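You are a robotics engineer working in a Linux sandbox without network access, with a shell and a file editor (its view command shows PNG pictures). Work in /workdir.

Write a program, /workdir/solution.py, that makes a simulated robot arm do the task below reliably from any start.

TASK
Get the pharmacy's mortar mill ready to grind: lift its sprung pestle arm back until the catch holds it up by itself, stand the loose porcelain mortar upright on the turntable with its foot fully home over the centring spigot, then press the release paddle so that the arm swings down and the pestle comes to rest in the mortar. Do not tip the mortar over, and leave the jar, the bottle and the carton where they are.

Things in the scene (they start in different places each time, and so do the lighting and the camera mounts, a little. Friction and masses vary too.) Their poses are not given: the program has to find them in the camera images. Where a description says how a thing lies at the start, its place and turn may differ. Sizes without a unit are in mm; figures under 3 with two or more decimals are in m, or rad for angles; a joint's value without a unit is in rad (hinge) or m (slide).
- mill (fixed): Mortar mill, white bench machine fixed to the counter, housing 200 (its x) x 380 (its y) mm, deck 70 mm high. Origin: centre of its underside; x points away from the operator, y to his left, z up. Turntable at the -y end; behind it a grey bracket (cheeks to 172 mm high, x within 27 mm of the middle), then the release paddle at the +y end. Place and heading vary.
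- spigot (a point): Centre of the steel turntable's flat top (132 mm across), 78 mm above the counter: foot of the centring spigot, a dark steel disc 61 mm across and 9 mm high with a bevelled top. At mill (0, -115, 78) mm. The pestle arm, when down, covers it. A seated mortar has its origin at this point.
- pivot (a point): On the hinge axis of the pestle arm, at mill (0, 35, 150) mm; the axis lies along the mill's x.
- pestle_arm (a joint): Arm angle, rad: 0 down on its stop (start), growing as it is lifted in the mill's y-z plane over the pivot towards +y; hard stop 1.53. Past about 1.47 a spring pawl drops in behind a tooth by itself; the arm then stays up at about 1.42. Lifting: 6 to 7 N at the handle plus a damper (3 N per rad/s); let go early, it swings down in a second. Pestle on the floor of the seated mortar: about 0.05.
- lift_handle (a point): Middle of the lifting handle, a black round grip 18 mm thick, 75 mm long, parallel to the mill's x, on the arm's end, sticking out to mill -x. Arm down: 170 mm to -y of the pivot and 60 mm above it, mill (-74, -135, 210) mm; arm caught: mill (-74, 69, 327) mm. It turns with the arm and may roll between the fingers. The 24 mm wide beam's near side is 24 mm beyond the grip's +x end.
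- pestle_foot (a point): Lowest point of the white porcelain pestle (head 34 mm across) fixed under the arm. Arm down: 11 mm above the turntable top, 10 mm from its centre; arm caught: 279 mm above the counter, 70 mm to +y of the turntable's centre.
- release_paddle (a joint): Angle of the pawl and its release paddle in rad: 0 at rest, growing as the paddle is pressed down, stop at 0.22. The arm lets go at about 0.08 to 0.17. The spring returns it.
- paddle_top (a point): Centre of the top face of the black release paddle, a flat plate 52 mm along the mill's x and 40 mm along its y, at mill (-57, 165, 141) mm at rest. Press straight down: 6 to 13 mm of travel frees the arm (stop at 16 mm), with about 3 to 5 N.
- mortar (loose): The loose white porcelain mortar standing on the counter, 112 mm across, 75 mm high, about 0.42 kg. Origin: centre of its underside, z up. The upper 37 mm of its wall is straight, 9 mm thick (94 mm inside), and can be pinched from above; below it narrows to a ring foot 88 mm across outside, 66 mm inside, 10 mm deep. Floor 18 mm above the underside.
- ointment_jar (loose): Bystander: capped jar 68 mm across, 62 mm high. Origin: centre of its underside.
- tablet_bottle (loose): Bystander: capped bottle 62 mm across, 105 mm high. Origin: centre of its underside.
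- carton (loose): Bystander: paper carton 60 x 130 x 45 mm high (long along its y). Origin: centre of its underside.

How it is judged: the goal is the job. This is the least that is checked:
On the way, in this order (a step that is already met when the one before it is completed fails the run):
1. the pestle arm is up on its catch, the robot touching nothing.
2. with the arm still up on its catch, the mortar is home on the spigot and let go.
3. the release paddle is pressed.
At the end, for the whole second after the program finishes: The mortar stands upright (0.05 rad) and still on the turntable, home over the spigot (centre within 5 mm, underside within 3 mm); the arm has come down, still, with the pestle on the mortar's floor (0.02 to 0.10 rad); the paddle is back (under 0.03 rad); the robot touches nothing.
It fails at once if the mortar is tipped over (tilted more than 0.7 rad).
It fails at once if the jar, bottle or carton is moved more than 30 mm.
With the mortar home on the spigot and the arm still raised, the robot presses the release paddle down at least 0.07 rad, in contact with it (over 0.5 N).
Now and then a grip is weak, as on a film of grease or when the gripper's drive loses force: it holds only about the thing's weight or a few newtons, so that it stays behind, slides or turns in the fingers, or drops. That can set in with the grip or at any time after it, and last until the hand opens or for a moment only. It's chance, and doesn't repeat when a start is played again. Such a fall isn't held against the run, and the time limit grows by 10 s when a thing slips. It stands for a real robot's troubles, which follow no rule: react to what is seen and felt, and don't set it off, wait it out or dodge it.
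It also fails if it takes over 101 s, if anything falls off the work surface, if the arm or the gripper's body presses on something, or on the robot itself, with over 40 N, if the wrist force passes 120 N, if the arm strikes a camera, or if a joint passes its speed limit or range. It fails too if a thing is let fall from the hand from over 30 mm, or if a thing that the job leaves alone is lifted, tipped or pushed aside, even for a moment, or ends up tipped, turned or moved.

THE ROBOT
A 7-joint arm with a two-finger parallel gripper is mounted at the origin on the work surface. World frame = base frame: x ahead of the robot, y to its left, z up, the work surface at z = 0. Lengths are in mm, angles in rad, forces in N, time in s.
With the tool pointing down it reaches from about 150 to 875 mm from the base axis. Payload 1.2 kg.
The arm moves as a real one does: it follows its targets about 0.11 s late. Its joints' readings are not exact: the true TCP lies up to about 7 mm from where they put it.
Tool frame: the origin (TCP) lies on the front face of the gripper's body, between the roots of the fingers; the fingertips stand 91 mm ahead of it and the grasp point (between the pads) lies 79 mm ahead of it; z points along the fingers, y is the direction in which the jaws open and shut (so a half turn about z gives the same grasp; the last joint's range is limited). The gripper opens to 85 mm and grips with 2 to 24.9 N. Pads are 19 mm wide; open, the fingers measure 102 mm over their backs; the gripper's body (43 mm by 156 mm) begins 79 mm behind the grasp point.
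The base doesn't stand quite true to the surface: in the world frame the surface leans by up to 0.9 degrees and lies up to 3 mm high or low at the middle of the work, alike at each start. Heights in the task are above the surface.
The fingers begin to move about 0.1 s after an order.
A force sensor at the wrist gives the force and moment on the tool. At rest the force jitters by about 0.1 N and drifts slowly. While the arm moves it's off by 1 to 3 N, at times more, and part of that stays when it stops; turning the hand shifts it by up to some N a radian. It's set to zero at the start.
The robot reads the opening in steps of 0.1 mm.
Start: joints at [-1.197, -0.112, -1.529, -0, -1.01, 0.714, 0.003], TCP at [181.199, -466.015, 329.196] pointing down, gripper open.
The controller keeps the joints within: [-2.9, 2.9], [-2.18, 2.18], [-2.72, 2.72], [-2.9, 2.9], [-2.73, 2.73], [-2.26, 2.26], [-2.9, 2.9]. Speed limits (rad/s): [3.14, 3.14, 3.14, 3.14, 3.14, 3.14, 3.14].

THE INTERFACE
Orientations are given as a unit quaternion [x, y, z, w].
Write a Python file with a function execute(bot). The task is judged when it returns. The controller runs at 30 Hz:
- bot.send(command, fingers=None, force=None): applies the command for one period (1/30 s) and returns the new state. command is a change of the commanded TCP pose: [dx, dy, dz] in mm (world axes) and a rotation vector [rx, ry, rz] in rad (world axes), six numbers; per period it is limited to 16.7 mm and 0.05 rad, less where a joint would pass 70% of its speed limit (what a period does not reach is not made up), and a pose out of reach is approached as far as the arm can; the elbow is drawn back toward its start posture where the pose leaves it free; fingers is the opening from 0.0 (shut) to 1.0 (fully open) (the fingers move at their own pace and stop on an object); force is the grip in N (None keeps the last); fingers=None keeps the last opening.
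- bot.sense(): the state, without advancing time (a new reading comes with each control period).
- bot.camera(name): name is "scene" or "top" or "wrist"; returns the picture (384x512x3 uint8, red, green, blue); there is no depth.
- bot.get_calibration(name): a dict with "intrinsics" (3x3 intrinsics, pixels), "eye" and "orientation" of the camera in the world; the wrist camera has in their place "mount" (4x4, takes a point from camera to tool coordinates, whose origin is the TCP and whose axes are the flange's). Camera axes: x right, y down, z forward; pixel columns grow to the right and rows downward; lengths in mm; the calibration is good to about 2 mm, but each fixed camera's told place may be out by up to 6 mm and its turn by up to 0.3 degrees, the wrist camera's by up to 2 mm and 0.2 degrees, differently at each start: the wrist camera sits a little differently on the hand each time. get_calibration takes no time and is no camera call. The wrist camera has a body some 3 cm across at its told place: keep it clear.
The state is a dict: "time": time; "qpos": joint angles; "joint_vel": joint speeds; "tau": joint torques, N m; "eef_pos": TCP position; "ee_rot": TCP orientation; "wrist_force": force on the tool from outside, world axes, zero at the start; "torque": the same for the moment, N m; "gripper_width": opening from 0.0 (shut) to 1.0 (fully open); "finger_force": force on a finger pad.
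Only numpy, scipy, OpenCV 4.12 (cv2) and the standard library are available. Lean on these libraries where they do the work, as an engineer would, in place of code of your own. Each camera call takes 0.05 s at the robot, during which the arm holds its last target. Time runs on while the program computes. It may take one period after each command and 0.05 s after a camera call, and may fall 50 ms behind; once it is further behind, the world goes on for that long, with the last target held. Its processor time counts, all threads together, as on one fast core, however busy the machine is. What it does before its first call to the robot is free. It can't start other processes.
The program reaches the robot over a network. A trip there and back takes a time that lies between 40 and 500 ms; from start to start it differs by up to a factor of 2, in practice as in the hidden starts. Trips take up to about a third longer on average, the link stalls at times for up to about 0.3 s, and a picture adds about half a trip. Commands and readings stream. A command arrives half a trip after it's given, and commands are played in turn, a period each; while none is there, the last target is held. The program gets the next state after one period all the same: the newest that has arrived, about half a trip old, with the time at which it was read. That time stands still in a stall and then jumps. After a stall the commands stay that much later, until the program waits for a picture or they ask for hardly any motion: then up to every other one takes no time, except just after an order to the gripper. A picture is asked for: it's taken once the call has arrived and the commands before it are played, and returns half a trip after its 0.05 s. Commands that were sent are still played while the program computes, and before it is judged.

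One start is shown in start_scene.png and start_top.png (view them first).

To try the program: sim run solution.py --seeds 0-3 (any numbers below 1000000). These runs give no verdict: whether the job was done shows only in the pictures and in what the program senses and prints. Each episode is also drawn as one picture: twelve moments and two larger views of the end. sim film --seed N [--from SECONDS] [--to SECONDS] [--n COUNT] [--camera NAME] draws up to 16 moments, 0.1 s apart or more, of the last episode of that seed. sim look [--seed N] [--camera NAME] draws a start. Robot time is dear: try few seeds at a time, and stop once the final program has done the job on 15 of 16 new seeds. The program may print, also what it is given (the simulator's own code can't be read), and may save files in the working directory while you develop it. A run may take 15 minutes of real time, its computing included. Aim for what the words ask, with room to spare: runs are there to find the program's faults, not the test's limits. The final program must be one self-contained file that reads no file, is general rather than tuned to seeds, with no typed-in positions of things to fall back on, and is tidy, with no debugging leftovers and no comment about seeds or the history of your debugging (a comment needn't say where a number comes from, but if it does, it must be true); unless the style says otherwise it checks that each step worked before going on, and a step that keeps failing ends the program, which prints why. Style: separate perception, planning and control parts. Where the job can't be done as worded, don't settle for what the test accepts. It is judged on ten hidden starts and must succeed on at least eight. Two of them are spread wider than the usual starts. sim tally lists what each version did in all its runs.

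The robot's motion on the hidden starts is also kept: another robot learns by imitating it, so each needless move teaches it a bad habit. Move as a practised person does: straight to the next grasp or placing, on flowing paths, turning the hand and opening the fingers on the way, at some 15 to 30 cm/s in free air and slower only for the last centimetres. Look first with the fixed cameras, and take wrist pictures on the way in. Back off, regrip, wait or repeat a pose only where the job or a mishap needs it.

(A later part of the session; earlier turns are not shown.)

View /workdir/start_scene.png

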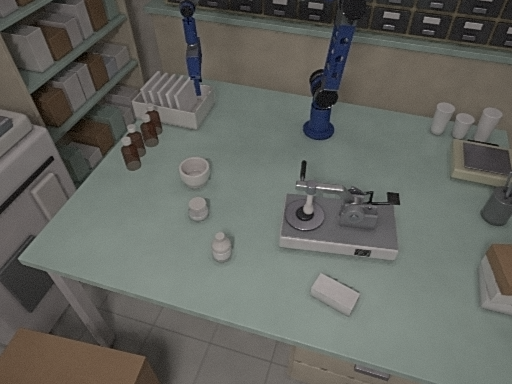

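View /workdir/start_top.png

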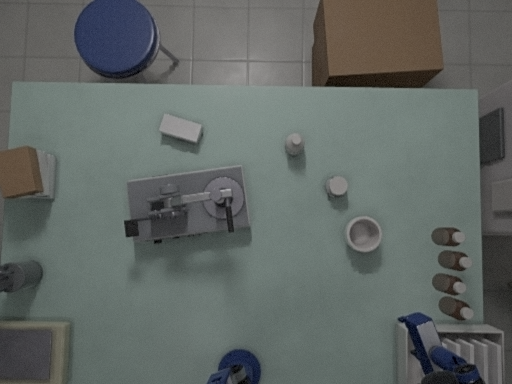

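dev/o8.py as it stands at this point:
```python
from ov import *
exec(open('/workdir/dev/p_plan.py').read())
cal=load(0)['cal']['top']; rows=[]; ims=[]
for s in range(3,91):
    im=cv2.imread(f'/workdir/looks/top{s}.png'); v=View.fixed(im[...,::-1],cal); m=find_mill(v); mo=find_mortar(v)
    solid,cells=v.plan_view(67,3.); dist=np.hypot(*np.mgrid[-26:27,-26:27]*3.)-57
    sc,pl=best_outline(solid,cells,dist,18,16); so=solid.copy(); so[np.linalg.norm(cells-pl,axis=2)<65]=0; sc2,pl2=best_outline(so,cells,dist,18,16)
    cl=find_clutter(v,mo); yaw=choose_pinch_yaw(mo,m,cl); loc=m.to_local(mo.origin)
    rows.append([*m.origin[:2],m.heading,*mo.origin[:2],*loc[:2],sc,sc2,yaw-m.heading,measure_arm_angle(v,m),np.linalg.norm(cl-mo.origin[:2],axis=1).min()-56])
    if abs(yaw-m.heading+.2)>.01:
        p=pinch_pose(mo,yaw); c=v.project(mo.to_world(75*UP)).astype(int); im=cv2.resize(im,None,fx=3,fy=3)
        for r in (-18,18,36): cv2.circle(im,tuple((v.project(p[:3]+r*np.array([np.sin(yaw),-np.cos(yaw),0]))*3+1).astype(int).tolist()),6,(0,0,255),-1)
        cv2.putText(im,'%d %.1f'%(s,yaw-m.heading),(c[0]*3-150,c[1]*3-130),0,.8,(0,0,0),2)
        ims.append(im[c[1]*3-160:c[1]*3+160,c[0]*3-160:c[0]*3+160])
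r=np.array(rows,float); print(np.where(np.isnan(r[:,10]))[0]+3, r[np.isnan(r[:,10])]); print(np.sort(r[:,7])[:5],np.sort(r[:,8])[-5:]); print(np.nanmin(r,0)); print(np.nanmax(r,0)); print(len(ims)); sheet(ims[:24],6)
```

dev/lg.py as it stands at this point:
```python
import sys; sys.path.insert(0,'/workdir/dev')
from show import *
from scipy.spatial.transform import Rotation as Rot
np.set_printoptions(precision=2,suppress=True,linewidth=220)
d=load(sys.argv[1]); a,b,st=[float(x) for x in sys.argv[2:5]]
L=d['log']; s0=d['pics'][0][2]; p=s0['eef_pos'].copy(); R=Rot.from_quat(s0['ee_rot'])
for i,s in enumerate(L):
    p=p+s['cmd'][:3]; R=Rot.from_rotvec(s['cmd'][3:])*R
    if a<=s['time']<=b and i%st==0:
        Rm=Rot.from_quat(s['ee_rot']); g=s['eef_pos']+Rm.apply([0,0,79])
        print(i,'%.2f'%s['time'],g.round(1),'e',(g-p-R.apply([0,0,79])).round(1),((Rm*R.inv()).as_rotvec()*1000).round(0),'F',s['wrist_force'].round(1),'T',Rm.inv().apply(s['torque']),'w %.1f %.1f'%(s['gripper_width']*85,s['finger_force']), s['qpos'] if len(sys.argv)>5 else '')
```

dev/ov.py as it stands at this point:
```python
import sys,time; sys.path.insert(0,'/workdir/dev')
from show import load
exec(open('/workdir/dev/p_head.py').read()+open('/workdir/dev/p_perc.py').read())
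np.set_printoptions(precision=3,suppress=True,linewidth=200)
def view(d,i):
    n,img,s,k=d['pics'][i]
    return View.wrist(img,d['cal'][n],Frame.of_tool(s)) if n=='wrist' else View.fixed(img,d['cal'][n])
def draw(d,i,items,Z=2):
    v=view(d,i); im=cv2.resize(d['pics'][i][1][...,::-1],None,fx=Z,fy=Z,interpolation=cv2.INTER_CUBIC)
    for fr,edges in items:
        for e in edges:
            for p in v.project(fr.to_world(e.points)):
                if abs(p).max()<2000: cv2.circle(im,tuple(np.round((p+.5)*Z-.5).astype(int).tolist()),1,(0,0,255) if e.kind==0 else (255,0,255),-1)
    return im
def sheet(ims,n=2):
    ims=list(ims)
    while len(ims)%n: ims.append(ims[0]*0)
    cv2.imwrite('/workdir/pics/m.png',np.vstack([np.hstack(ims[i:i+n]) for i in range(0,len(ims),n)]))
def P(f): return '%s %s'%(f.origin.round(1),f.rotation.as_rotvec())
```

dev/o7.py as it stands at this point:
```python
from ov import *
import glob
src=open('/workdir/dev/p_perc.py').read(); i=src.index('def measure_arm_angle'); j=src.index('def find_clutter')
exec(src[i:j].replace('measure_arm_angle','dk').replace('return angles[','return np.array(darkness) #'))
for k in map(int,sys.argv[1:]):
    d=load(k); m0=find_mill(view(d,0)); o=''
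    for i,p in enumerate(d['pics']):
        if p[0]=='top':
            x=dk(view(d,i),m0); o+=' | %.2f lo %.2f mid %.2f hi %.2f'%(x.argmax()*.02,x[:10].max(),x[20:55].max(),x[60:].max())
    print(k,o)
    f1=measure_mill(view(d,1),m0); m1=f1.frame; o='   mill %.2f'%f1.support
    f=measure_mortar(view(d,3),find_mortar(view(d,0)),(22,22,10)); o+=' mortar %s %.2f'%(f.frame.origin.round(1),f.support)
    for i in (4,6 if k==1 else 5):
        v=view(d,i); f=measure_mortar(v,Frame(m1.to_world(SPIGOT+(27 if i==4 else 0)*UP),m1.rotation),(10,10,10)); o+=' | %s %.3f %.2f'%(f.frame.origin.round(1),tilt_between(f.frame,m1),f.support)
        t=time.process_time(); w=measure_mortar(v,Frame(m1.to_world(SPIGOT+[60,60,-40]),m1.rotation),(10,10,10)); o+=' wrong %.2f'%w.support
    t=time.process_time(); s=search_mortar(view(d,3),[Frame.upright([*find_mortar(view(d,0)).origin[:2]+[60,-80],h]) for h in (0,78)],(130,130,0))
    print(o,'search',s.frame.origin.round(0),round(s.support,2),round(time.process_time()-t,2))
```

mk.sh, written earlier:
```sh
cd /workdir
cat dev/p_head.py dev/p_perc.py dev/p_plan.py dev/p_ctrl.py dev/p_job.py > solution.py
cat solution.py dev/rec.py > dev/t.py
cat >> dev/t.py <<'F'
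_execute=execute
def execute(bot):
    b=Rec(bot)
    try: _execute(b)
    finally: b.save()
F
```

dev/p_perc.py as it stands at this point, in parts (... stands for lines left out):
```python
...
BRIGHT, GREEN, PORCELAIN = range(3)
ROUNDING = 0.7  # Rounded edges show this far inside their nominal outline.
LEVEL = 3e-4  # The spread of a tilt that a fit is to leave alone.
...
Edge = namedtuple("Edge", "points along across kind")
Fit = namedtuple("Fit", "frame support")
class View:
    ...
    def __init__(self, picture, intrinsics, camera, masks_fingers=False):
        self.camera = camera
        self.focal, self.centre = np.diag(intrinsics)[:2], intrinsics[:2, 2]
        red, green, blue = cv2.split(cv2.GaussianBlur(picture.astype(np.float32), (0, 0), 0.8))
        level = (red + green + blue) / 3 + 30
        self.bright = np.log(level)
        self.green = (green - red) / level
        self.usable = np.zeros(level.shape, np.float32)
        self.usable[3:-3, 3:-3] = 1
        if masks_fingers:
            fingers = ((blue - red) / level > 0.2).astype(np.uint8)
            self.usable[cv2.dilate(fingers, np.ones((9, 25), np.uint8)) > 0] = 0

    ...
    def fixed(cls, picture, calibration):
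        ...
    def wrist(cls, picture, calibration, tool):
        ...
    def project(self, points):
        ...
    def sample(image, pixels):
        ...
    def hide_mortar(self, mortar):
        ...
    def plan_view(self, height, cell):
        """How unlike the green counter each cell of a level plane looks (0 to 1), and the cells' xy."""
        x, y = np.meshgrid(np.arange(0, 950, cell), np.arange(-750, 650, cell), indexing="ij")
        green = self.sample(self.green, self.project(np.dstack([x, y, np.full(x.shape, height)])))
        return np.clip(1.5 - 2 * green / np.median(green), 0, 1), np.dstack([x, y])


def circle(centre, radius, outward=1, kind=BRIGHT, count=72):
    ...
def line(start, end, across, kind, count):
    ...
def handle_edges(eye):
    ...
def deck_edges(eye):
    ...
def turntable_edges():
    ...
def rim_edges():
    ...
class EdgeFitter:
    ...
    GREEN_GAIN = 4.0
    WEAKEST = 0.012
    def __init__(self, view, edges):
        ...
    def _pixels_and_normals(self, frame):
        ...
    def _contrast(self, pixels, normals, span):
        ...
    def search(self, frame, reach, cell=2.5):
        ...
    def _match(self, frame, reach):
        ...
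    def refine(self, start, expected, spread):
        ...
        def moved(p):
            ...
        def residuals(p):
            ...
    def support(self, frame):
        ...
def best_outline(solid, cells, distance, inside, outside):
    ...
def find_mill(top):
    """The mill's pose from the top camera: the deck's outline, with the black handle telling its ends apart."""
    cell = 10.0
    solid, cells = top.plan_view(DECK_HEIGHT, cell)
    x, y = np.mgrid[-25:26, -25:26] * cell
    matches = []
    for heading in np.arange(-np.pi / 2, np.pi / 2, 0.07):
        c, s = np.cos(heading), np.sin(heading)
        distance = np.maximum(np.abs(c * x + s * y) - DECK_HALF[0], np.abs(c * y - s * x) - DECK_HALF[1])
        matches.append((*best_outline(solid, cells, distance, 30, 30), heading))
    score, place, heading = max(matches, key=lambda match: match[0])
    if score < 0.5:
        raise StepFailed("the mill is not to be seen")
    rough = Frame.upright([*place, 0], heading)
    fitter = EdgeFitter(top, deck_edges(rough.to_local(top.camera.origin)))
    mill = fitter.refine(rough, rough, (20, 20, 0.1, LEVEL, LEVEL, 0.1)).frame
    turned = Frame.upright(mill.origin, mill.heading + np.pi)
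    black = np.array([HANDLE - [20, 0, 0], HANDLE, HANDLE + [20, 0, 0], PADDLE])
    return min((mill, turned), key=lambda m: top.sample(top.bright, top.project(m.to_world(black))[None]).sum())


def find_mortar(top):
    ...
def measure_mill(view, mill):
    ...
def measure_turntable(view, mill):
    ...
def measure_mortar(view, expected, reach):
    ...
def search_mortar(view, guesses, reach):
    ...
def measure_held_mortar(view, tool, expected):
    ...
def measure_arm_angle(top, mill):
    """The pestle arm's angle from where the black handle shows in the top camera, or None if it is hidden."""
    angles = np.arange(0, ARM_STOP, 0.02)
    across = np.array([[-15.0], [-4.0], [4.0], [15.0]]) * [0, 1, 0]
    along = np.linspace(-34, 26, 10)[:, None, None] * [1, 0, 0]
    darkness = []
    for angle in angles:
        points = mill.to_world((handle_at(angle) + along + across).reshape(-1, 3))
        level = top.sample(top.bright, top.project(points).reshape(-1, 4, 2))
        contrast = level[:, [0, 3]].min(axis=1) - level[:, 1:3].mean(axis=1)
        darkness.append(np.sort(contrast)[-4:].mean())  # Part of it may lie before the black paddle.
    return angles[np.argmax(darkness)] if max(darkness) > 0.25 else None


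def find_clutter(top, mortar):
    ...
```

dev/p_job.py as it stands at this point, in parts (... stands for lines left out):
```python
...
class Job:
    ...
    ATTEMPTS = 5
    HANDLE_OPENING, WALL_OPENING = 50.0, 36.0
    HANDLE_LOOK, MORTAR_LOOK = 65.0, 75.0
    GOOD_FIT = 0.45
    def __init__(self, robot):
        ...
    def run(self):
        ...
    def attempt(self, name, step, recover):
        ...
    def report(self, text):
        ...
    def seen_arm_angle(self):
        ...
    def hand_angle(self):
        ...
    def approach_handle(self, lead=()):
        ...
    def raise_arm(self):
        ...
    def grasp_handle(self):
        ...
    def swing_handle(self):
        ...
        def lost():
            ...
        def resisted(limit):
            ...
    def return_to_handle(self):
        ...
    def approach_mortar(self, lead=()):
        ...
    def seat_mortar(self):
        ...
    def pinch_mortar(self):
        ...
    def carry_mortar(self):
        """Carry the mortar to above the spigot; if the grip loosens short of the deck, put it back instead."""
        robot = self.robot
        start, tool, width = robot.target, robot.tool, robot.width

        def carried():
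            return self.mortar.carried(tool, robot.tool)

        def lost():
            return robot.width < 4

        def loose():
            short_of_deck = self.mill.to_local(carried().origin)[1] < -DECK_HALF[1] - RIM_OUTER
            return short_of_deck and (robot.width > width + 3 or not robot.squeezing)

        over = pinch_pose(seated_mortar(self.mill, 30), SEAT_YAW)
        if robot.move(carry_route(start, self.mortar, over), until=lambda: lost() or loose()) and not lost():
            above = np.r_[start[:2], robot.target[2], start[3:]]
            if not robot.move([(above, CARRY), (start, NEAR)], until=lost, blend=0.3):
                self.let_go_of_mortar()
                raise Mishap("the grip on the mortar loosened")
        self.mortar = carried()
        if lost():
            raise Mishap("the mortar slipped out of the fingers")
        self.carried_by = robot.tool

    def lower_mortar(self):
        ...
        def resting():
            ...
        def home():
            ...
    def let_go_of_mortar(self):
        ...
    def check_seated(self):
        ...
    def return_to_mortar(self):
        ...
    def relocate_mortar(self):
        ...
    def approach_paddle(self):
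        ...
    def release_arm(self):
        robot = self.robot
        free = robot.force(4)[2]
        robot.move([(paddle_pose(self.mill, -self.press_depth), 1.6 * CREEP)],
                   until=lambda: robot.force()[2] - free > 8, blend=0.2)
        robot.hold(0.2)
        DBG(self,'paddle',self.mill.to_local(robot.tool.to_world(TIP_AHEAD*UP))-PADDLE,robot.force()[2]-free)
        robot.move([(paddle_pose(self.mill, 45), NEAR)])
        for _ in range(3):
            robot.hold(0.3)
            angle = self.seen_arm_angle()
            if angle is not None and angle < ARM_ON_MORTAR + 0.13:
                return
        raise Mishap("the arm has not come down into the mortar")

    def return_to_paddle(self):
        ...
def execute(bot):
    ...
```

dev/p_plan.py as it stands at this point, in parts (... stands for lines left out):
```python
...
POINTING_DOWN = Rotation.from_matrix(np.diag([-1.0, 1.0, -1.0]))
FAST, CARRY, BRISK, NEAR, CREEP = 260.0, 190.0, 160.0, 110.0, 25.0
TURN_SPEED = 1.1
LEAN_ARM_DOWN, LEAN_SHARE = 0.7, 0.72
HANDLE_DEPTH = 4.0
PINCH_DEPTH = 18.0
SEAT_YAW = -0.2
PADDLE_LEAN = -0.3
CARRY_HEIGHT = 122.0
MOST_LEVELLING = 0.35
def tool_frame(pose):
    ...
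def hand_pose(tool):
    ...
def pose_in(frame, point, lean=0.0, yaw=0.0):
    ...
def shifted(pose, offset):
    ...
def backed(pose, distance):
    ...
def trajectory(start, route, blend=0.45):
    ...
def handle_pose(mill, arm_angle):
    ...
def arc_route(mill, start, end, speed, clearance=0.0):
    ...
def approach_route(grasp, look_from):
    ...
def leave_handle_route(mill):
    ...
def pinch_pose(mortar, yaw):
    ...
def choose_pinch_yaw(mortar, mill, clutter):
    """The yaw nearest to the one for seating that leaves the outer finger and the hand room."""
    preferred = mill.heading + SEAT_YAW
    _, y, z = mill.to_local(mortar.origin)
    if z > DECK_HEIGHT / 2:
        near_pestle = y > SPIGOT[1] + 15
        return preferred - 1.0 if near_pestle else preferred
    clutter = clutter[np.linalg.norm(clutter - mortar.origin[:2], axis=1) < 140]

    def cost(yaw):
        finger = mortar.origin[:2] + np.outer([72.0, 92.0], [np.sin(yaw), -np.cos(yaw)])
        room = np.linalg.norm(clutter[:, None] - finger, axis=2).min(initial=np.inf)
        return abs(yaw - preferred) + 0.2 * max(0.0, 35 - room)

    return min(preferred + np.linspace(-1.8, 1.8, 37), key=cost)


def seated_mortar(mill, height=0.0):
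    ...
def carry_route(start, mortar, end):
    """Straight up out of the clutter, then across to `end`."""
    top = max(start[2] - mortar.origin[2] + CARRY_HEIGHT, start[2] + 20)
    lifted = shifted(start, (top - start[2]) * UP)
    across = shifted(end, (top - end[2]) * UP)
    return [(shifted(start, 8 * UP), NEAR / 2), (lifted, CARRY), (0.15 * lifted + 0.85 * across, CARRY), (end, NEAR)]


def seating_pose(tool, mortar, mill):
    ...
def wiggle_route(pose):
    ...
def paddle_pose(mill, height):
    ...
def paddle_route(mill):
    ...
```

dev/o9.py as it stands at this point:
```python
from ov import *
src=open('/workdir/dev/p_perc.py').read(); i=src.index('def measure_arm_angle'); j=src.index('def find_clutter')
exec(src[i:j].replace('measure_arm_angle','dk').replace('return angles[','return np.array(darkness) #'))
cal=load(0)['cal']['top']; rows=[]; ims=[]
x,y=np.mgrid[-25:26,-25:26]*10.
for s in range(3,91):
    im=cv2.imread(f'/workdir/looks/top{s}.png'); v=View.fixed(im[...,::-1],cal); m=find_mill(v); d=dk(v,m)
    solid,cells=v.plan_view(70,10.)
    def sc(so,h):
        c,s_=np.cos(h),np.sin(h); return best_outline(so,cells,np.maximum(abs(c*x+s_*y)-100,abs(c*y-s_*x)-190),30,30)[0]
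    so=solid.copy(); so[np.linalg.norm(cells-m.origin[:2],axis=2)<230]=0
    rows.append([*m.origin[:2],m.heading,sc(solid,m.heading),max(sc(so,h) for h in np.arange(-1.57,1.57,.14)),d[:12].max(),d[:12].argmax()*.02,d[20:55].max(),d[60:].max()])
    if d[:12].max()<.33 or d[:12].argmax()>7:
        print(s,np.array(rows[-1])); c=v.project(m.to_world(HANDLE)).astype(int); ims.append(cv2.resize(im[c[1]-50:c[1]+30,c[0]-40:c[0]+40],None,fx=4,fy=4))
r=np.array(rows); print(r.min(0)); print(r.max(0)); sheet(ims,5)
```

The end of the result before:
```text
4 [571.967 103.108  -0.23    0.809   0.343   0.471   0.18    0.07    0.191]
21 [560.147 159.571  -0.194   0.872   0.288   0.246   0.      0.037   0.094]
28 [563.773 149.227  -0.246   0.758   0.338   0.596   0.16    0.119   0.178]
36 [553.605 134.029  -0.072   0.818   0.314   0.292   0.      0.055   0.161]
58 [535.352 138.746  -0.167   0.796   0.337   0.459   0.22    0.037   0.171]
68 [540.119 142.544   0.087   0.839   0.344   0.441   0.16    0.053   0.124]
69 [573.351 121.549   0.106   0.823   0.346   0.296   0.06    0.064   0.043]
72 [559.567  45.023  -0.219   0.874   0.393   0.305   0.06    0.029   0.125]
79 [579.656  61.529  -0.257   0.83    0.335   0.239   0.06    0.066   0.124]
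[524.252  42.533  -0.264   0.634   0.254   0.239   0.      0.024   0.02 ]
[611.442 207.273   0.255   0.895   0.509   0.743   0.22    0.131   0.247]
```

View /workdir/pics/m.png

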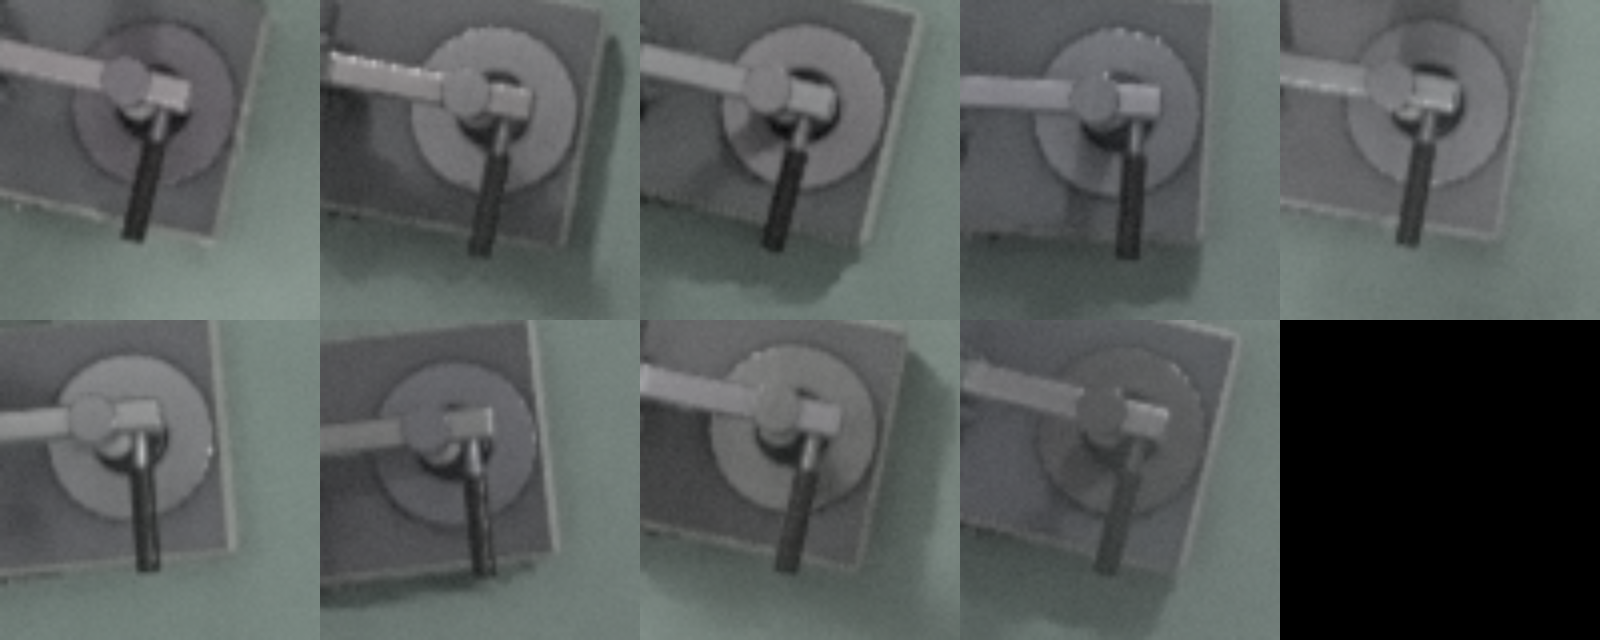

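```bash
cd /workdir/dev; python3 - <<'E'
s=open('p_perc.py').read()
s=s.replace("np.clip(1.5 - 2 * green / np.median(green), 0, 1)","np.clip(1.6 - 2.7 * green / np.median(green), 0, 1)")
s=s.replace("    return angles[np.argmax(darkness)] if max(darkness) > 0.25 else None","    evidence = darkness - np.where(angles < 1.1, 0.15, 0.25)  # The raised handle's surroundings have dark parts too.\n    return angles[evidence.argmax()] if evidence.max() > 0 else None")
s=s.replace("if score < 0.5:","if score < 0.4:")
open('p_perc.py','w').write(s)
s=open('p_job.py').read()
s=s.replace("ARM_ON_MORTAR + 0.13","ARM_ON_MORTAR + 0.22")
open('p_job.py','w').write(s)
E
python3 o9.py | tail -2; python3 o8.py
cat > inject.py <<'E'

class Faulty(Rec):
    """dev only: weaken the n-th grip, from a delay after closing until the hand opens"""
    def __init__(s,bot,plan): Rec.__init__(s,bot); s.plan=plan; s.n=0; s.closed=False; s.k=0
    def send(s,c,fingers=None,force=None):
        if fingers==0 and not s.closed: s.n+=1; s.k=0
        s.closed=fingers==0; s.k+=1; p=s.plan.get(s.n); weak=s.closed and p and p[0]<=s.k/30<p[0]+p[3]
        if weak and p[1]<1: fingers=.3
        r=Rec.send(s,c,fingers,max(p[1],2) if weak else force)
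        if s.closed and p and p[2] and r['finger_force']>.5: r=dict(r,finger_force=24.9)
        return r
def execute(bot):
    b=Faulty(bot,PLAN)
    try: _execute(b)
    finally: b.save()
E
cat > inj.sh <<'E'
cd /workdir; bash dev/mk.sh; cat dev/t.py dev/inject.py > dev/ti$1.py; echo -e "PLAN=$2\n$3" >> dev/ti$1.py; sim run dev/ti$1.py --seeds $1
E
bash inj.sh 16 "{1:(1.0,2,True,99),2:(9,2,True,0),3:(0,2,True,99)}"
```

```text
[524.252  42.533  -0.264   0.48    0.261   0.239   0.      0.024   0.02 ]
[611.442 207.273   0.255   0.902   0.508   0.743   0.22    0.131   0.247]
[] []
[0.845 0.853 0.855 0.861 0.864] [0.448 0.448 0.448 0.448 0.454]
[ 524.252   42.533   -0.264  354.    -477.    -274.968 -631.498    0.845    0.392   -0.8      0.      22.721]
[ 611.442  207.273    0.255  693.    -129.     170.358 -290.545    0.928    0.454    0.3      0.22   188.008]
9
seed 16: ran (36.77 s, 0.26 s of it while the program computed)
  peaks (forces smoothed over 0.04 s; joint_speed as a share of its limit): {'wrist_N': 15.41, 'joint_speed': 0.48}
  printed:
       3.23 mill [564.  122.2   0.6][-0.001  0.    -0.082] s0.61 [554.  118.3   0. ][ 0.    -0.    -0.075]
       6.08 top 0.705 0.892 [-0.8 -0.6 -0.4] 0.688
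      6.1 s  raising the arm: the grip on the handle gave way
       8.18 mill [562.9 125.3  -2. ][-0.002  0.001 -0.085] s0.68 [554.  118.3   0. ][ 0.    -0.    -0.075]
       12.10 top 1.509 1.620 [ 2.9 -9.  -0.6] 17.615
       16.77 angle 1.460
     16.8 s  raising the arm: done
       17.04 mortar [ 516.2 -297.4    1.5][-0.001 -0.001  0.   ] s0.91 [ 510. -300.    0.][0. 0. 0.] 0.225
     19.7 s  seating the mortar: the mortar slipped out of the fingers
       20.57 search [ 532.6 -349.4    3. ][-0. -0.  0.] s0.93
       21.75 mortar [ 532.5 -350.3    2.6][-0.001 -0.001  0.   ] s0.93 [ 532.6 -349.4    3. ][-0. -0.  0.] 0.015
       27.10 held [553.9   9.1 105.1][-0.004 -0.001 -0.306] s0.90 [553.5   8.9 106.2][-0.003 -0.001 -0.306] 10.459
       27.10 tt [562.6 123.6  -0.6][-0.002  0.001 -0.083] s0.96 [-0.  -1.7  1.4]
       28.37 contact [ 1.1  0.4 -0.8] 3.568
       29.88 seated [554.    9.1  79.3][-0.003 -0.    -0.083] s0.94 [0.9 0.1 1.6] 0.001
     29.9 s  seating the mortar: done
       33.84 paddle [  0.1   2.3 -16.8] 6.605
       35.41 angle 0.100
     35.4 s  releasing the arm: done
    saved 008_3251
seed 16 drawn, picture: /workdir/pics/film_11_16.png
1 run
```

```bash
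cd /workdir; python3 dev/lg.py 8 18.4 20.2 2; sim film --seed 16 --from 18.6 --to 20.4 --n 12 --camera wrist; python3 dev/lg.py 8 5 6.4 3
```

```bash
cd /workdir/dev; python3 - <<'E'
from ov import *
cal=load(0)['cal']['top']; R=[]
x,y=np.mgrid[-25:26,-25:26]*10.
for s in range(3,91):
    im=cv2.imread(f'/workdir/looks/top{s}.png'); v=View.fixed(im[...,::-1],cal); m=find_mill(v)
    g=np.median(v.green[130:330,100:400]); pts=m.to_world(np.array([[a,b,70] for a in (-85,-70,70,85) for b in range(-170,170,20)]))
    R.append((s,g,np.median(v.sample(v.green,v.project(pts)[None]))/g, cv2.blur(v.green,(9,9))[255:290,80:380].min()/g))
R=np.array(R); print(R[np.argsort(R[:,2])][[0,1,40,-4,-3,-2,-1]]); print(R[np.argsort(R[:,3])][:6])
E
```

```text
506 18.44 [ 528.  -347.1   58.2] e [ 1.2 -0.8  2.5] [-2. -8.  2.] F [2.8 2.  0.1] T [-0.07 -0.14  0.03] w 34.5 0.0 
508 18.51 [ 527.9 -347.1   58.2] e [ 1.2 -0.9  2.5] [-2. -8.  2.] F [ 2.4  2.2 -0.1] T [-0.08 -0.13  0.03] w 27.9 0.0 
510 18.57 [ 528.  -347.1   58.2] e [ 1.2 -0.8  2.5] [-2. -8.  2.] F [2.7 2.2 0.1] T [-0.08 -0.14  0.03] w 19.7 0.0 
512 18.64 [ 528.  -347.2   58.2] e [ 1.2 -0.9  2.5] [-2. -8.  2.] F [2.3 2.3 0.4] T [-0.07 -0.15  0.03] w 11.1 0.0 
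514 18.71 [ 528.  -347.1   58.1] e [ 1.2 -0.9  2.4] [-2. -8. -7.] F [2.5 2.4 0.1] T [-0.07 -0.14  0.08] w 10.2 1.9 
516 18.77 [ 528.  -347.2   58.2] e [ 1.2 -0.9  2.3] [-2. -8. -4.] F [2.5 2.  0. ] T [-0.07 -0.13  0.05] w 10.2 1.9 
518 18.83 [ 528.  -347.1   58.2] e [ 1.3 -0.9  1.6] [-2. -8. -3.] F [ 2.4  2.4 -0.2] T [-0.08 -0.13  0.05] w 10.2 1.9 
520 18.87 [ 528.  -347.1   58.2] e [ 1.2 -0.9 -0.4] [-2. -8. -2.] F [ 2.7  2.3 -0.1] T [-0.08 -0.12  0.06] w 10.2 1.9 
522 18.98 [ 528.  -347.1   58.2] e [ 1.2 -0.9 -4.4] [-2. -8. -1.] F [2.4 2.5 0.1] T [-0.07 -0.14  0.05] w 10.3 1.9 
524 19.04 [ 528.  -347.2   58.1] e [  1.2  -0.9 -11.2] [-2. -8. -0.] F [2.6 2.3 0.1] T [-0.03 -0.19  0.05] w 10.3 2.0 
526 19.11 [ 528.  -347.1   58.2] e [  1.2  -0.9 -20.6] [-2. -8.  0.] F [ 3.3  1.7 -0.1] T [ 0.06 -0.27  0.04] w 10.3 2.0 
528 19.18 [ 526.2 -346.1   58.3] e [ -0.5   0.2 -31.8] [ 2. -3.  1.] F [ 3.6  1.3 -2.5] T [ 0.09 -0.25  0.07] w 10.5 2.0 
530 19.24 [ 523.3 -343.8   61.1] e [ -3.5   2.5 -41.5] [8. 6. 1.] F [ 2.4  3.  -3.7] T [-0.12 -0.2   0.06] w 11.1 2.0 
532 19.31 [ 523.1 -343.2   68.7] e [ -3.7   3.1 -46.6] [9. 8. 2.] F [ 2.1  3.6 -3.7] T [-0.11 -0.18  0.06] w 12.5 2.1 
534 19.38 [ 525.3 -343.8   80.3] e [ -1.5   2.4 -45.1] [5. 3. 9.] F [ 2.3  2.3 -3.7] T [-0.01 -0.07  0.03] w 15.7 2.4 
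536 19.43 [ 526.8 -344.3   92.3] e [  0.    2.  -34.6] [ 3. -1. 13.] F [ 2.8  3.2 -2.4] T [-0.04 -0.08 -0.01] w 18.9 1.8 
538 19.50 [ 527.6 -344.7  106.2] e [  0.8   1.6 -19.5] [ 2. -3. 10.] F [ 2.4  3.1 -2.5] T [-0.09 -0.13  0.04] w 20.6 1.7 
540 19.57 [ 529.8 -346.4  121.6] e [ 3.  -0.2 -0.5] [ -3. -10.   1.] F [ 3.8  2.  -1.4] T [ 0.02 -0.18  0.09] w 12.2 1.8 
542 19.63 [ 530.7 -347.6  129.2] e [ 4.  -1.4 13.3] [ -6. -14.   1.] F [3.  1.9 0.7] T [-0.03 -0.17  0.03] w 4.5 0.0 
544 19.71 [ 529.6 -348.   131.5] e [ 2.8 -1.7 21.3] [ -5. -13.   0.] F [2.7 1.7 0.3] T [-0.06 -0.14  0.04] w 1.0 0.0 
546 19.77 [ 528.6 -348.4  131.1] e [ 1.8 -2.2 21.7] [ -4. -12.  -1.] F [2.6 2.3 0.5] T [-0.08 -0.12  0.04] w 0.6 0.0 
548 19.84 [ 528.8 -349.2  128.3] e [ 2.1 -2.9 18.9] [ -6. -14.  -1.] F [2.6 2.4 0.4] T [-0.1  -0.14  0.04] w 0.6 0.0 
550 19.90 [ 529.7 -349.4  122.4] e [ 2.9 -3.1 13. ] [ -7. -16.  -0.] F [ 3.   1.9 -0.3] T [-0.05 -0.16  0.04] w 0.4 0.0 
552 19.96 [ 528.2 -348.4  117.3] e [ 1.4 -2.1  8. ] [ -4. -11.  -0.] F [ 2.5  2.3 -0.6] T [-0.09 -0.15  0.03] w 0.4 0.0 
554 20.04 [ 526.4 -347.6  114.1] e [-0.4 -1.4  4.7] [-0. -5. -0.] F [ 2.5  2.4 -0.4] T [-0.1  -0.13  0.04] w 4.0 0.0 
556 20.10 [ 527.  -347.8  113.4] e [ 0.2 -1.5  4. ] [-1. -7. -0.] F [2.6 2.2 0.3] T [-0.08 -0.14  0.05] w 10.5 0.0 
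558 20.17 [ 528.3 -348.6  112.9] e [ 1.6 -2.3  3.6] [ -4. -11.   0.] F [2.6 2.3 0.2] T [-0.08 -0.15  0.02] w 18.9 0.0 
picture: /workdir/pics/part_1_16.png
132 5.06 [480.2  -4.2 208.6] e [ 1.2 -1.8  2.1] [-1. -8. -4.] F [2.3 1.9 0.4] T [ 0.18 -0.07 -0.07] w 17.6 24.9 
135 5.16 [480.2  -4.3 208.7] e [ 1.1 -3.6 -2.4] [ 19. -10.  -4.] F [2.7 2.  1.1] T [ 0.19 -0.06 -0.07] w 17.6 24.9 
138 5.26 [480.2  -4.2 208.6] e [  0.7  -8.4 -13.3] [ 65. -13.  -5.] F [2.4 0.8 4. ] T [-0.02 -0.08 -0.1 ] w 17.6 24.9 
141 5.36 [480.3  -4.2 208.8] e [  0.1 -16.4 -28.5] [117. -15.  -7.] F [ 2.1  0.7 -1.9] T [ 0.25 -0.13 -0.2 ] w 17.6 24.9 
144 5.46 [480.4  -2.4 213. ] e [ -0.6 -24.7 -40.2] [149. -15. -11.] F [ 2.9 -1.5 -6.6] T [ 0.99 -0.38 -0.29] w 17.8 25.0 
147 5.54 [480.6   2.8 223.8] e [ -1.4 -31.3 -44.1] [175. -10. -19.] F [ 4.4 -0.5 -5.8] T [ 0.88 -0.44  0.01] w 22.4 1.4 
150 5.66 [478.7  16.1 242.7] e [ -4.4 -31.2 -38.6] [171.  -5.  -8.] F [ 1.7  0.3 -4. ] T [ 0.79 -0.16 -0.04] w 67.6 1.7 
153 5.76 [479.7  29.7 260.4] e [ -4.6 -32.3 -32.9] [175.  -6.  -6.] F [2.  2.  0.8] T [ 0.11 -0.07  0.01] w 61.5 0.0 
156 5.86 [480.4  43.3 275. ] e [ -5.2 -34.4 -28.5] [174.  -7.  -2.] F [ 2.5  2.2 -0.3] T [ 0.09 -0.08  0.01] w 35.5 0.0 
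159 5.96 [481.6  56.5 287.4] e [ -5.3 -38.1 -24.7] [172.  -7.  -3.] F [ 2.6  2.4 -0.9] T [ 0.09 -0.11  0.01] w 9.6 0.0 
162 6.05 [481.8  70.7 298.8] e [ -6.1 -34.6 -17.8] [149.  -6.  -2.] F [ 1.8  2.3 -0.4] T [ 0.03 -0.08  0.02] w 1.4 0.0 
165 6.16 [482.9  88.1 309.3] e [ -5.  -17.1  -7.3] [67.  1. -0.] F [1.3 1.2 0.2] T [ 0.   -0.08  0.01] w 0.6 0.0 
168 6.26 [484.2 109.2 315.9] e [-3.7  3.9 -0.8] [25. -0.  6.] F [2.2 5.5 1.3] T [-0.33 -0.08  0.01] w 0.4 0.0 
171 6.36 [483.7 108.8 316.9] e [-4.2  3.5  0.3] [3. 4. 7.] F [2.2 1.8 0.1] T [-0.05 -0.09  0.01] w 1.9 0.0
```

```text
[[24.     0.073 -0.116  0.643]
 [88.     0.077 -0.091  0.934]
 [49.     0.078  0.116  0.914]
 [35.     0.08   0.363  0.954]
 [17.     0.079  0.366  0.65 ]
 [81.     0.076  0.4    0.891]
 [38.     0.085  0.418 -0.278]]
[[62.     0.075 -0.049 -0.54 ]
 [30.     0.071  0.109 -0.305]
 [38.     0.085  0.418 -0.278]
 [64.     0.077  0.18  -0.221]
 [61.     0.072 -0.055 -0.221]
 [76.     0.076  0.153 -0.204]]
```

View /workdir/pics/part_1_16.png

```bash
cd /workdir/dev; sed -i 's|self.green = (green - red) / level|self.green = (green - (red + blue) / 2) / level|' p_perc.py; python3 o9.py | tail -2; python3 o8.py; python3 o7.py 1 2 3 4 5 6 7; python3 - <<'E'
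from ov import *
for k in range(1,8):
    d=load(k); a,b=d['pics'][3][3],d['pics'][4][3]; L=[s for s in d['log'][a:b] if s['finger_force']>0]; w=np.array([s['gripper_width']*85 for s in L]); print(w[:4],w[2:].min(),w[2:].max(),min(s['finger_force'] for s in L[2:]))
E
```

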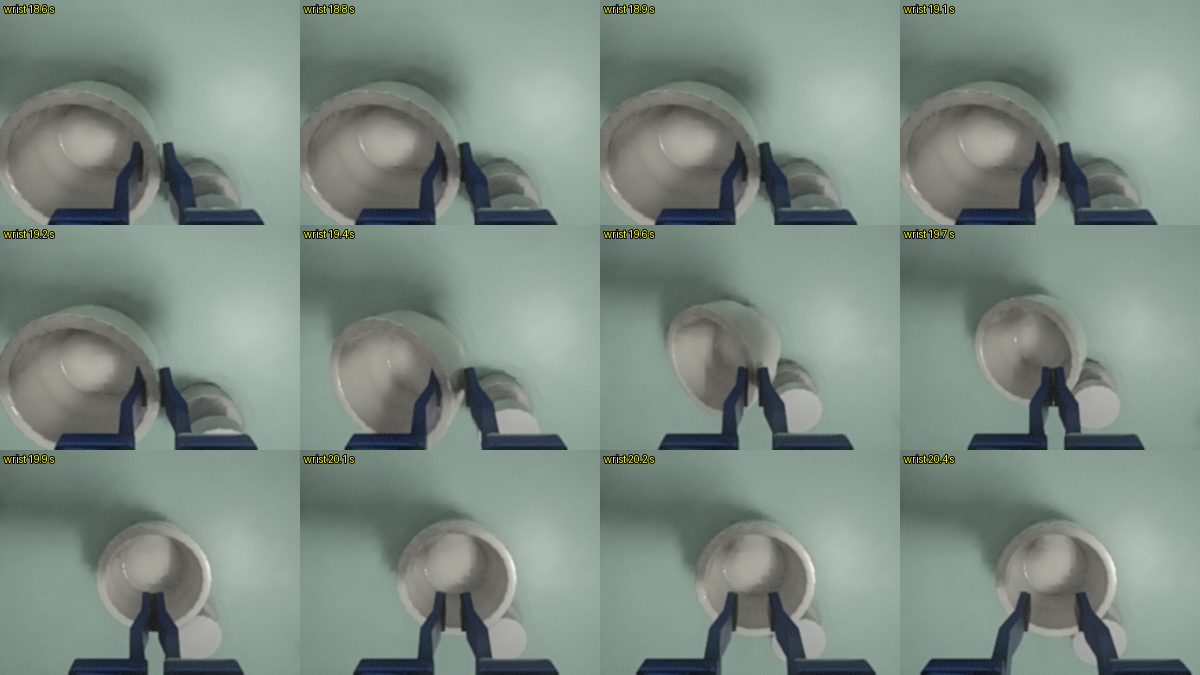

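```text
[524.071  43.23   -0.263   0.559   0.301   0.238   0.      0.02    0.012]
[610.53  205.507   0.254   0.902   0.406   0.742   0.22    0.127   0.273]
1  | 0.04 lo 0.68 mid 0.06 hi 0.24 | 1.46 lo 0.00 mid 0.06 hi 0.68
   mill 0.73 mortar [ 663.  -221.8    1.7] 0.96 | [538.  -10.5 100.9] 0.001 0.71 wrong 0.15 | [539.3  -8.4  79.1] 0.001 0.81 wrong 0.20 search [ 663. -222.    2.] 0.95 0.23
2  | 0.04 lo 0.41 mid 0.06 hi 0.15 | 1.46 lo 0.02 mid 0.04 hi 0.48 | 0.10 lo 0.40 mid 0.04 hi 0.14
   mill 0.72 mortar [ 577.1 -266.3    2. ] 0.91 | [541.6 -14.9 102.4] 0.000 0.80 wrong 0.13 | [543.2 -15.   79.2] 0.001 0.92 wrong 0.17 search [ 577. -266.    2.] 0.91 0.24
3  | 0.04 lo 0.49 mid 0.02 hi 0.17 | 1.46 lo 0.02 mid 0.03 hi 0.38 | 0.08 lo 0.47 mid 0.05 hi 0.19
   mill 0.80 mortar [ 567.2 -178.     0.5] 0.98 | [523.8  -4.7  99.7] 0.001 0.74 wrong 0.10 | [522.3  -4.2  77.7] 0.001 0.89 wrong 0.17 search [ 567. -178.    1.] 0.98 0.24
4  | 0.04 lo 0.58 mid 0.03 hi 0.09 | 1.44 lo 0.04 mid 0.03 hi 0.46 | 0.08 lo 0.59 mid 0.06 hi 0.09
   mill 0.72 mortar [ 563.8 -411.8    2.4] 0.96 | [586.7  85.3 103.1] 0.001 0.74 wrong 0.16 | [585.5  82.   78. ] 0.000 0.97 wrong 0.20 search [ 564. -412.    3.] 0.97 0.25
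5  | 0.04 lo 0.52 mid 0.02 hi 0.16 | 1.44 lo 0.03 mid 0.02 hi 0.46 | 0.08 lo 0.47 mid 0.04 hi 0.16
   mill 0.68 mortar [ 561.1 -231.5    1.1] 0.95 | [596.4 -13.1 107.1] 0.001 0.68 wrong 0.23 | [594.2 -10.8  78.1] 0.000 0.78 wrong 0.31 search [ 561. -232.    1.] 0.95 0.25
6  | 0.08 lo 0.55 mid 0.05 hi 0.13 | 1.48 lo 0.02 mid 0.06 hi 0.28 | 0.12 lo 0.63 mid 0.05 hi 0.16
   mill 0.68 mortar [ 358.2 -449.4    1.7] 0.94 | [565.4  83.4 107.7] 0.001 0.80 wrong 0.23 | [568.7  82.8  78.1] 0.001 0.90 wrong 0.19 search [ 358. -449.    2.] 0.94 0.24
7  | 0.08 lo 0.54 mid 0.05 hi 0.19 | 1.48 lo 0.02 mid 0.04 hi 0.38 | 0.14 lo 0.41 mid 0.05 hi 0.19
   mill 0.66 mortar [ 619.8 -195.3    1.9] 0.96 | [554.5  69.1 105.5] 0.001 0.84 wrong 0.13 | [551.3  71.5  78.6] 0.001 0.92 wrong 0.18 search [ 620. -195.    2.] 0.96 0.23
[10.046  8.945  8.945  8.945] 8.944989364216497 8.944989364216497 24.861519634723663
[8.945 8.945 8.945 8.945] 8.944989364216497 8.944989364216497 24.85646814107895
[10.596 10.596 10.596 10.596] 10.59637201607185 10.59637201607185 23.835128347160314
[11.147  9.633  9.633  9.771] 9.633065469156227 9.770680690144173 26.408373331486814
[11.147  8.945  8.945  8.945] 8.944989364216497 8.944989364216497 24.706921577453613
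[10.046  8.945  8.945  8.945] 8.944989364216497 8.944989364216497 24.80030447244644
[10.459  9.771  9.908  9.908] 9.90829591113212 9.90829591113212 26.31363292455049
Traceback (most recent call last):
  File "/workdir/dev/o8.py", line 8, in <module>
    cl=find_clutter(v,mo); yaw=choose_pinch_yaw(mo,m,cl); loc=m.to_local(mo.origin)
  File "<string>", line 365, in find_clutter
AttributeError: 'NoneType' object has no attribute 'origin'
```

```bash
cd /workdir/dev; sed -i 's|self.green = (green - (red + blue) / 2) / level|self.green = (green - np.maximum(red, blue)) / level|' p_perc.py; python3 - <<'E'
s=open('p_plan.py').read()
s=s.replace('''        finger = mortar.origin[:2] + np.outer([72.0, 92.0], [np.sin(yaw), -np.cos(yaw)])
        room = np.linalg.norm(clutter[:, None] - finger, axis=2).min(initial=np.inf)
        return abs(yaw - preferred) + 0.2 * max(0.0, 35 - room)
''','''        places = mortar.origin[:2] + np.outer([72.0, 92.0, 55.0], [np.sin(yaw), -np.cos(yaw)])
        room = np.linalg.norm(clutter[:, None] - places, axis=2).min(axis=0, initial=np.inf)
        for_finger, for_slip = room[:2].min(), room[2] - RIM_OUTER
        return abs(yaw - preferred) + 0.2 * max(0.0, 35 - for_finger) + 0.1 * max(0.0, 8 - for_slip)
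''').replace('''    """The yaw nearest to the one for seating that leaves the outer finger and the hand room."""''','''    """The yaw nearest to the one for seating that leaves room for the hand, and for a slipping mortar,
    which swings in under the fingers."""''').replace("< 140]","< 150]")
s=s.replace("(shifted(start, 8 * UP), NEAR / 2), (lifted, CARRY)","(shifted(start, 16 * UP), 2 * CREEP), (lifted, CARRY)")
open('p_plan.py','w').write(s)
s=open('p_job.py').read()
s=s.replace('''        start, tool, width = robot.target, robot.tool, robot.width
''','''        start, tool, widths = robot.target, robot.tool, []
''').replace('''            short_of_deck = self.mill.to_local(carried().origin)[1] < -DECK_HALF[1] - RIM_OUTER
            return short_of_deck and (robot.width > width + 3 or not robot.squeezing)''','''            widths.append(robot.width)
            short_of_deck = self.mill.to_local(carried().origin)[1] < -DECK_HALF[1] - RIM_OUTER
            return short_of_deck and (robot.width > min(widths) + 1.8 or not robot.squeezing)''')
open('p_job.py','w').write(s)
E
python3 o9.py | tail -2; python3 o8.py; python3 o7.py 1 2 3 4 5 6 7
```

View /workdir/pics/m.png

```text
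[521.268  47.613  -0.315   0.597   0.331   0.003   0.      0.021   0.014]
[605.405 203.095   0.259   0.917   0.415   0.743   0.22    0.133   0.25 ]
1  | 0.08 lo 0.68 mid 0.06 hi 0.24 | 1.48 lo 0.00 mid 0.06 hi 0.68
   mill 0.71 mortar [ 663.1 -222.     2. ] 0.96 | [538.1 -10.6 101. ] 0.001 0.73 wrong 0.20 | [539.4  -8.4  79. ] 0.001 0.81 wrong 0.16 search [ 663. -222.    2.] 0.96 0.24
2  | 0.00 lo 0.37 mid 0.10 hi 0.15 | 1.44 lo 0.02 mid 0.07 hi 0.46 | 0.04 lo 0.37 mid 0.08 hi 0.14
   mill 0.69 mortar [ 577.1 -266.5    2. ] 0.94 | [541.8 -15.5 103.1] 0.001 0.75 wrong 0.17 | [543.2 -15.   79.3] 0.001 0.90 wrong 0.16 search [ 577. -266.    2.] 0.94 0.21
3  | 0.02 lo 0.49 mid 0.02 hi 0.18 | 1.46 lo 0.01 mid 0.03 hi 0.38 | 0.08 lo 0.43 mid 0.04 hi 0.20
   mill 0.74 mortar [ 567.2 -178.     0.3] 0.98 | [523.6  -5.7 101.6] 0.001 0.79 wrong 0.08 | [522.4  -4.1  77.5] 0.001 0.90 wrong 0.16 search [ 567. -178.    0.] 0.98 0.21
4  | 0.10 lo 0.60 mid 0.03 hi 0.07 | 1.48 lo 0.01 mid 0.03 hi 0.47 | 0.14 lo 0.62 mid 0.06 hi 0.08
   mill 0.70 mortar [ 564.  -411.9    2.5] 0.96 | [586.7  85.4 103. ] 0.001 0.75 wrong 0.12 | [585.5  82.1  77.9] 0.000 0.97 wrong 0.22 search [ 564. -412.    3.] 0.97 0.24
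5  | 0.00 lo 0.53 mid 0.02 hi 0.17 | 1.44 lo 0.02 mid 0.01 hi 0.45 | 0.06 lo 0.48 mid 0.03 hi 0.17
   mill 0.70 mortar [ 561.2 -231.6    1.1] 0.95 | [596.5 -13.3 107.3] 0.001 0.67 wrong 0.25 | [594.2 -10.8  78.1] 0.000 0.81 wrong 0.32 search [ 561. -232.    1.] 0.95 0.21
6  | 0.10 lo 0.54 mid 0.05 hi 0.17 | 1.48 lo 0.01 mid 0.04 hi 0.29 | 0.14 lo 0.65 mid 0.05 hi 0.20
   mill 0.59 mortar [ 357.9 -449.1    0.3] 0.94 | [565.4  83.8 107.2] 0.001 0.86 wrong 0.16 | [568.6  82.9  77.8] 0.001 0.90 wrong 0.22 search [ 358. -449.    0.] 0.94 0.22
7  | 0.10 lo 0.51 mid 0.05 hi 0.17 | 1.50 lo 0.02 mid 0.05 hi 0.38 | 0.14 lo 0.32 mid 0.05 hi 0.18
   mill 0.61 mortar [ 619.7 -195.2    1.2] 0.94 | [554.5  68.9 105.7] 0.001 0.86 wrong 0.14 | [551.3  71.5  78.7] 0.001 0.92 wrong 0.18 search [ 620. -195.    1.] 0.94 0.22
Traceback (most recent call last):
  File "/workdir/dev/o8.py", line 8, in <module>
    cl=find_clutter(v,mo); yaw=choose_pinch_yaw(mo,m,cl); loc=m.to_local(mo.origin)
  File "<string>", line 365, in find_clutter
AttributeError: 'NoneType' object has no attribute 'origin'
```

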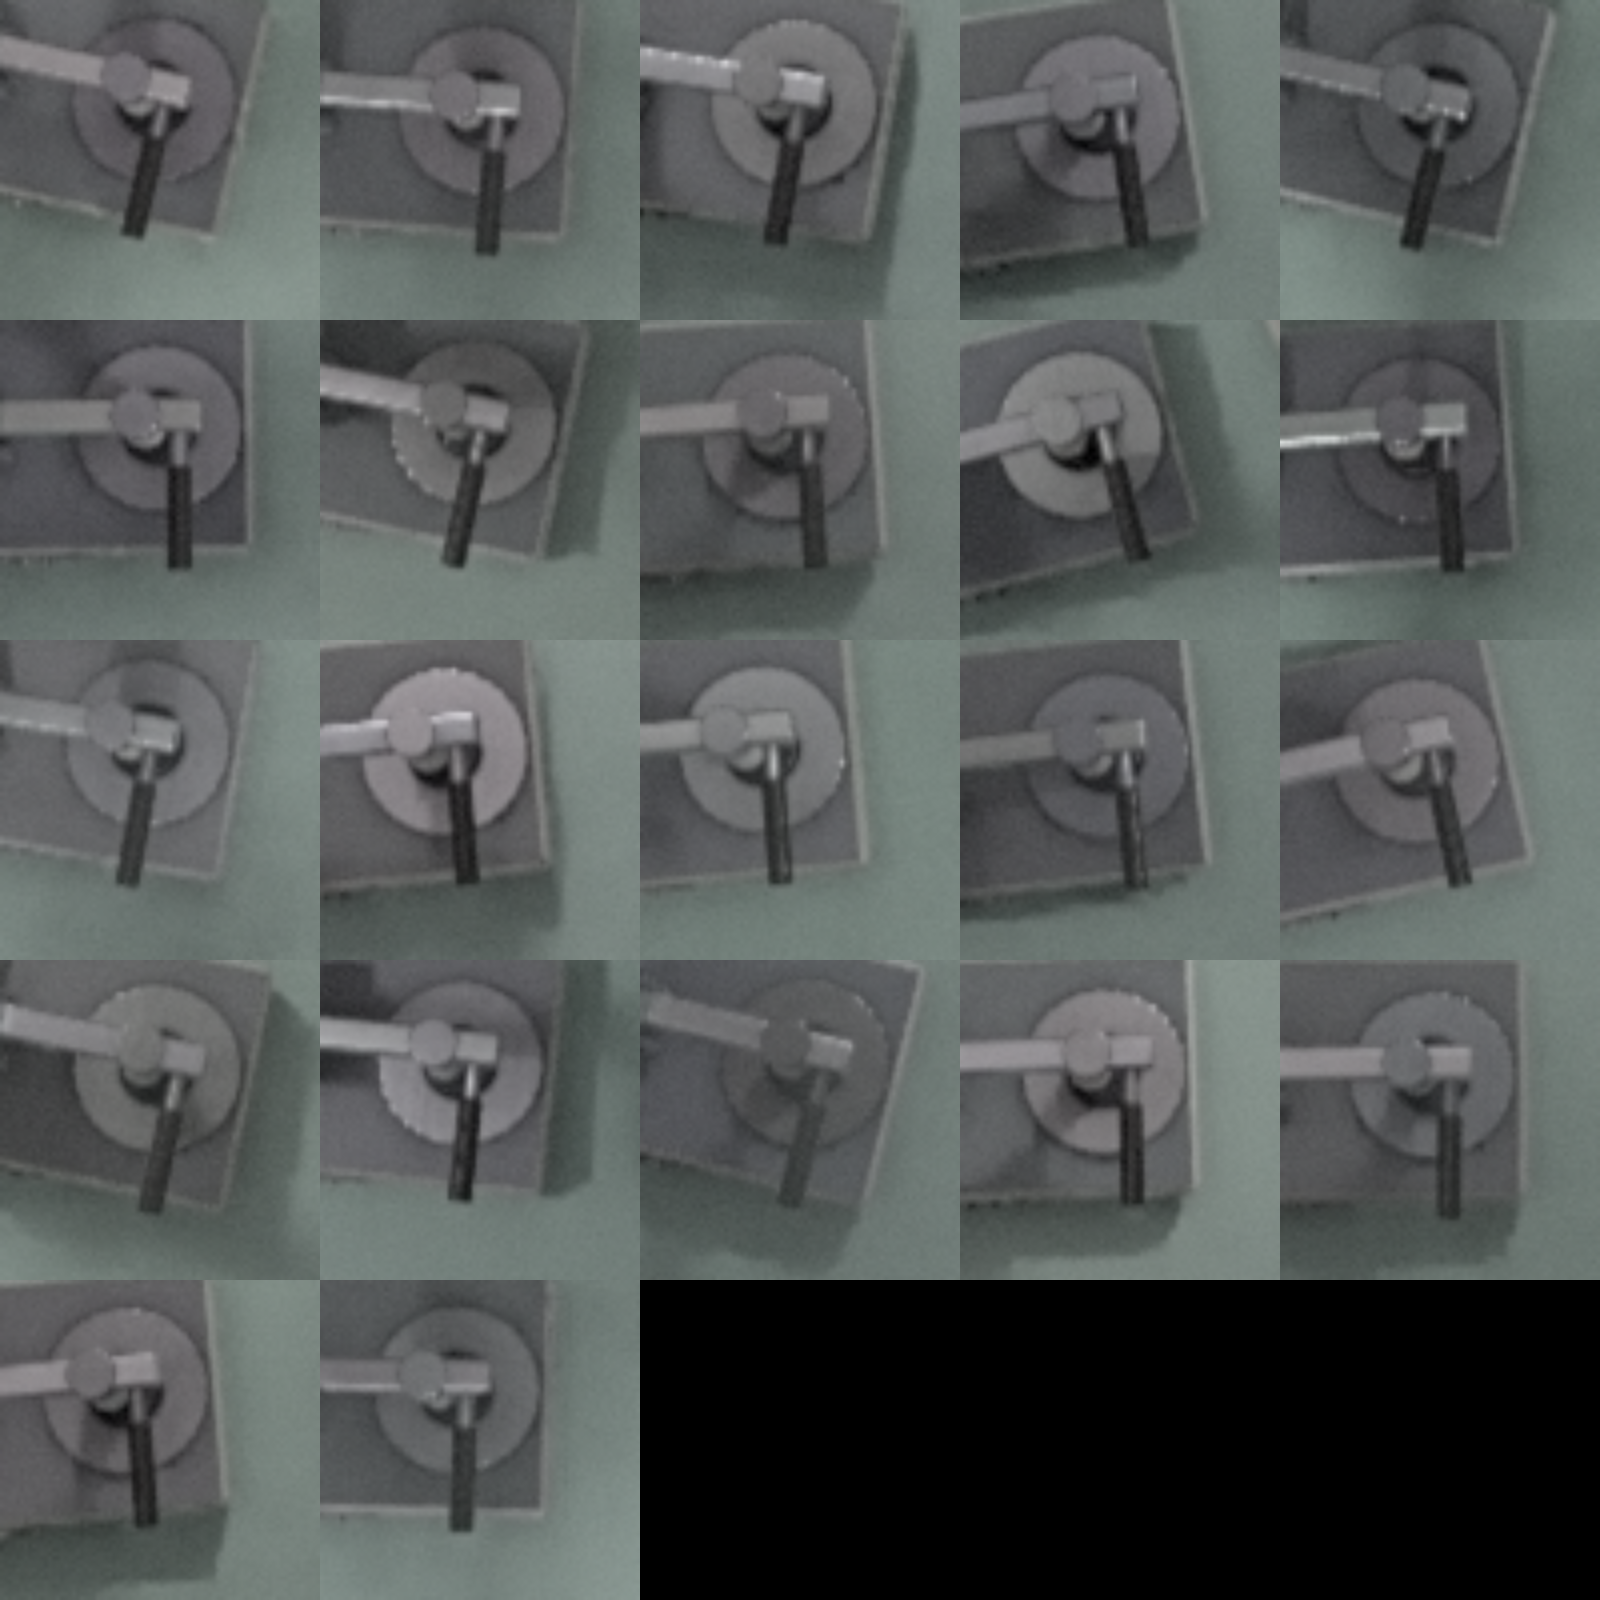

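```bash
cd /workdir/dev; sed -i 's|self.green = (green - np.maximum(red, blue)) / level|self.green = (green - red) / level|' p_perc.py
for v in "1.5 - 2" "1.2 - 1.4" "1.0 - 1.0"; do sed -i -E "s|np.clip\([0-9.]+ - [0-9.]+ \* green|np.clip($v * green|" p_perc.py; echo $v; sed 's/^r=np.array(rows);/r=np.array(rows); print("margin",np.sort(r[:,3]-r[:,4])[:4]);/' o9.py > o9b.py; python3 o9b.py | tail -3; python3 o8.py 2>&1 | sed -n 2p; done
```

```text
1.5 - 2
margin [0.223 0.296 0.303 0.313]
[524.252  42.533  -0.264   0.634   0.254   0.239   0.      0.024   0.02 ]
[611.442 207.273   0.255   0.895   0.509   0.743   0.22    0.131   0.247]
[0.808 0.816 0.82  0.84  0.843] [0.439 0.441 0.442 0.443 0.445]
1.2 - 1.4
margin [0.204 0.254 0.274 0.275]
[524.252  42.533  -0.264   0.579   0.247   0.239   0.      0.024   0.02 ]
[611.442 207.273   0.255   0.86    0.481   0.743   0.22    0.131   0.247]
[0.738 0.748 0.773 0.787 0.789] [0.428 0.429 0.431 0.434 0.435]
1.0 - 1.0
margin [0.184 0.186 0.221 0.235]
[524.252  42.533  -0.264   0.503   0.233   0.239   0.      0.024   0.02 ]
[611.442 207.273   0.255   0.794   0.429   0.743   0.22    0.131   0.247]
  File "/workdir/dev/o8.py", line 8, in <module>
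```

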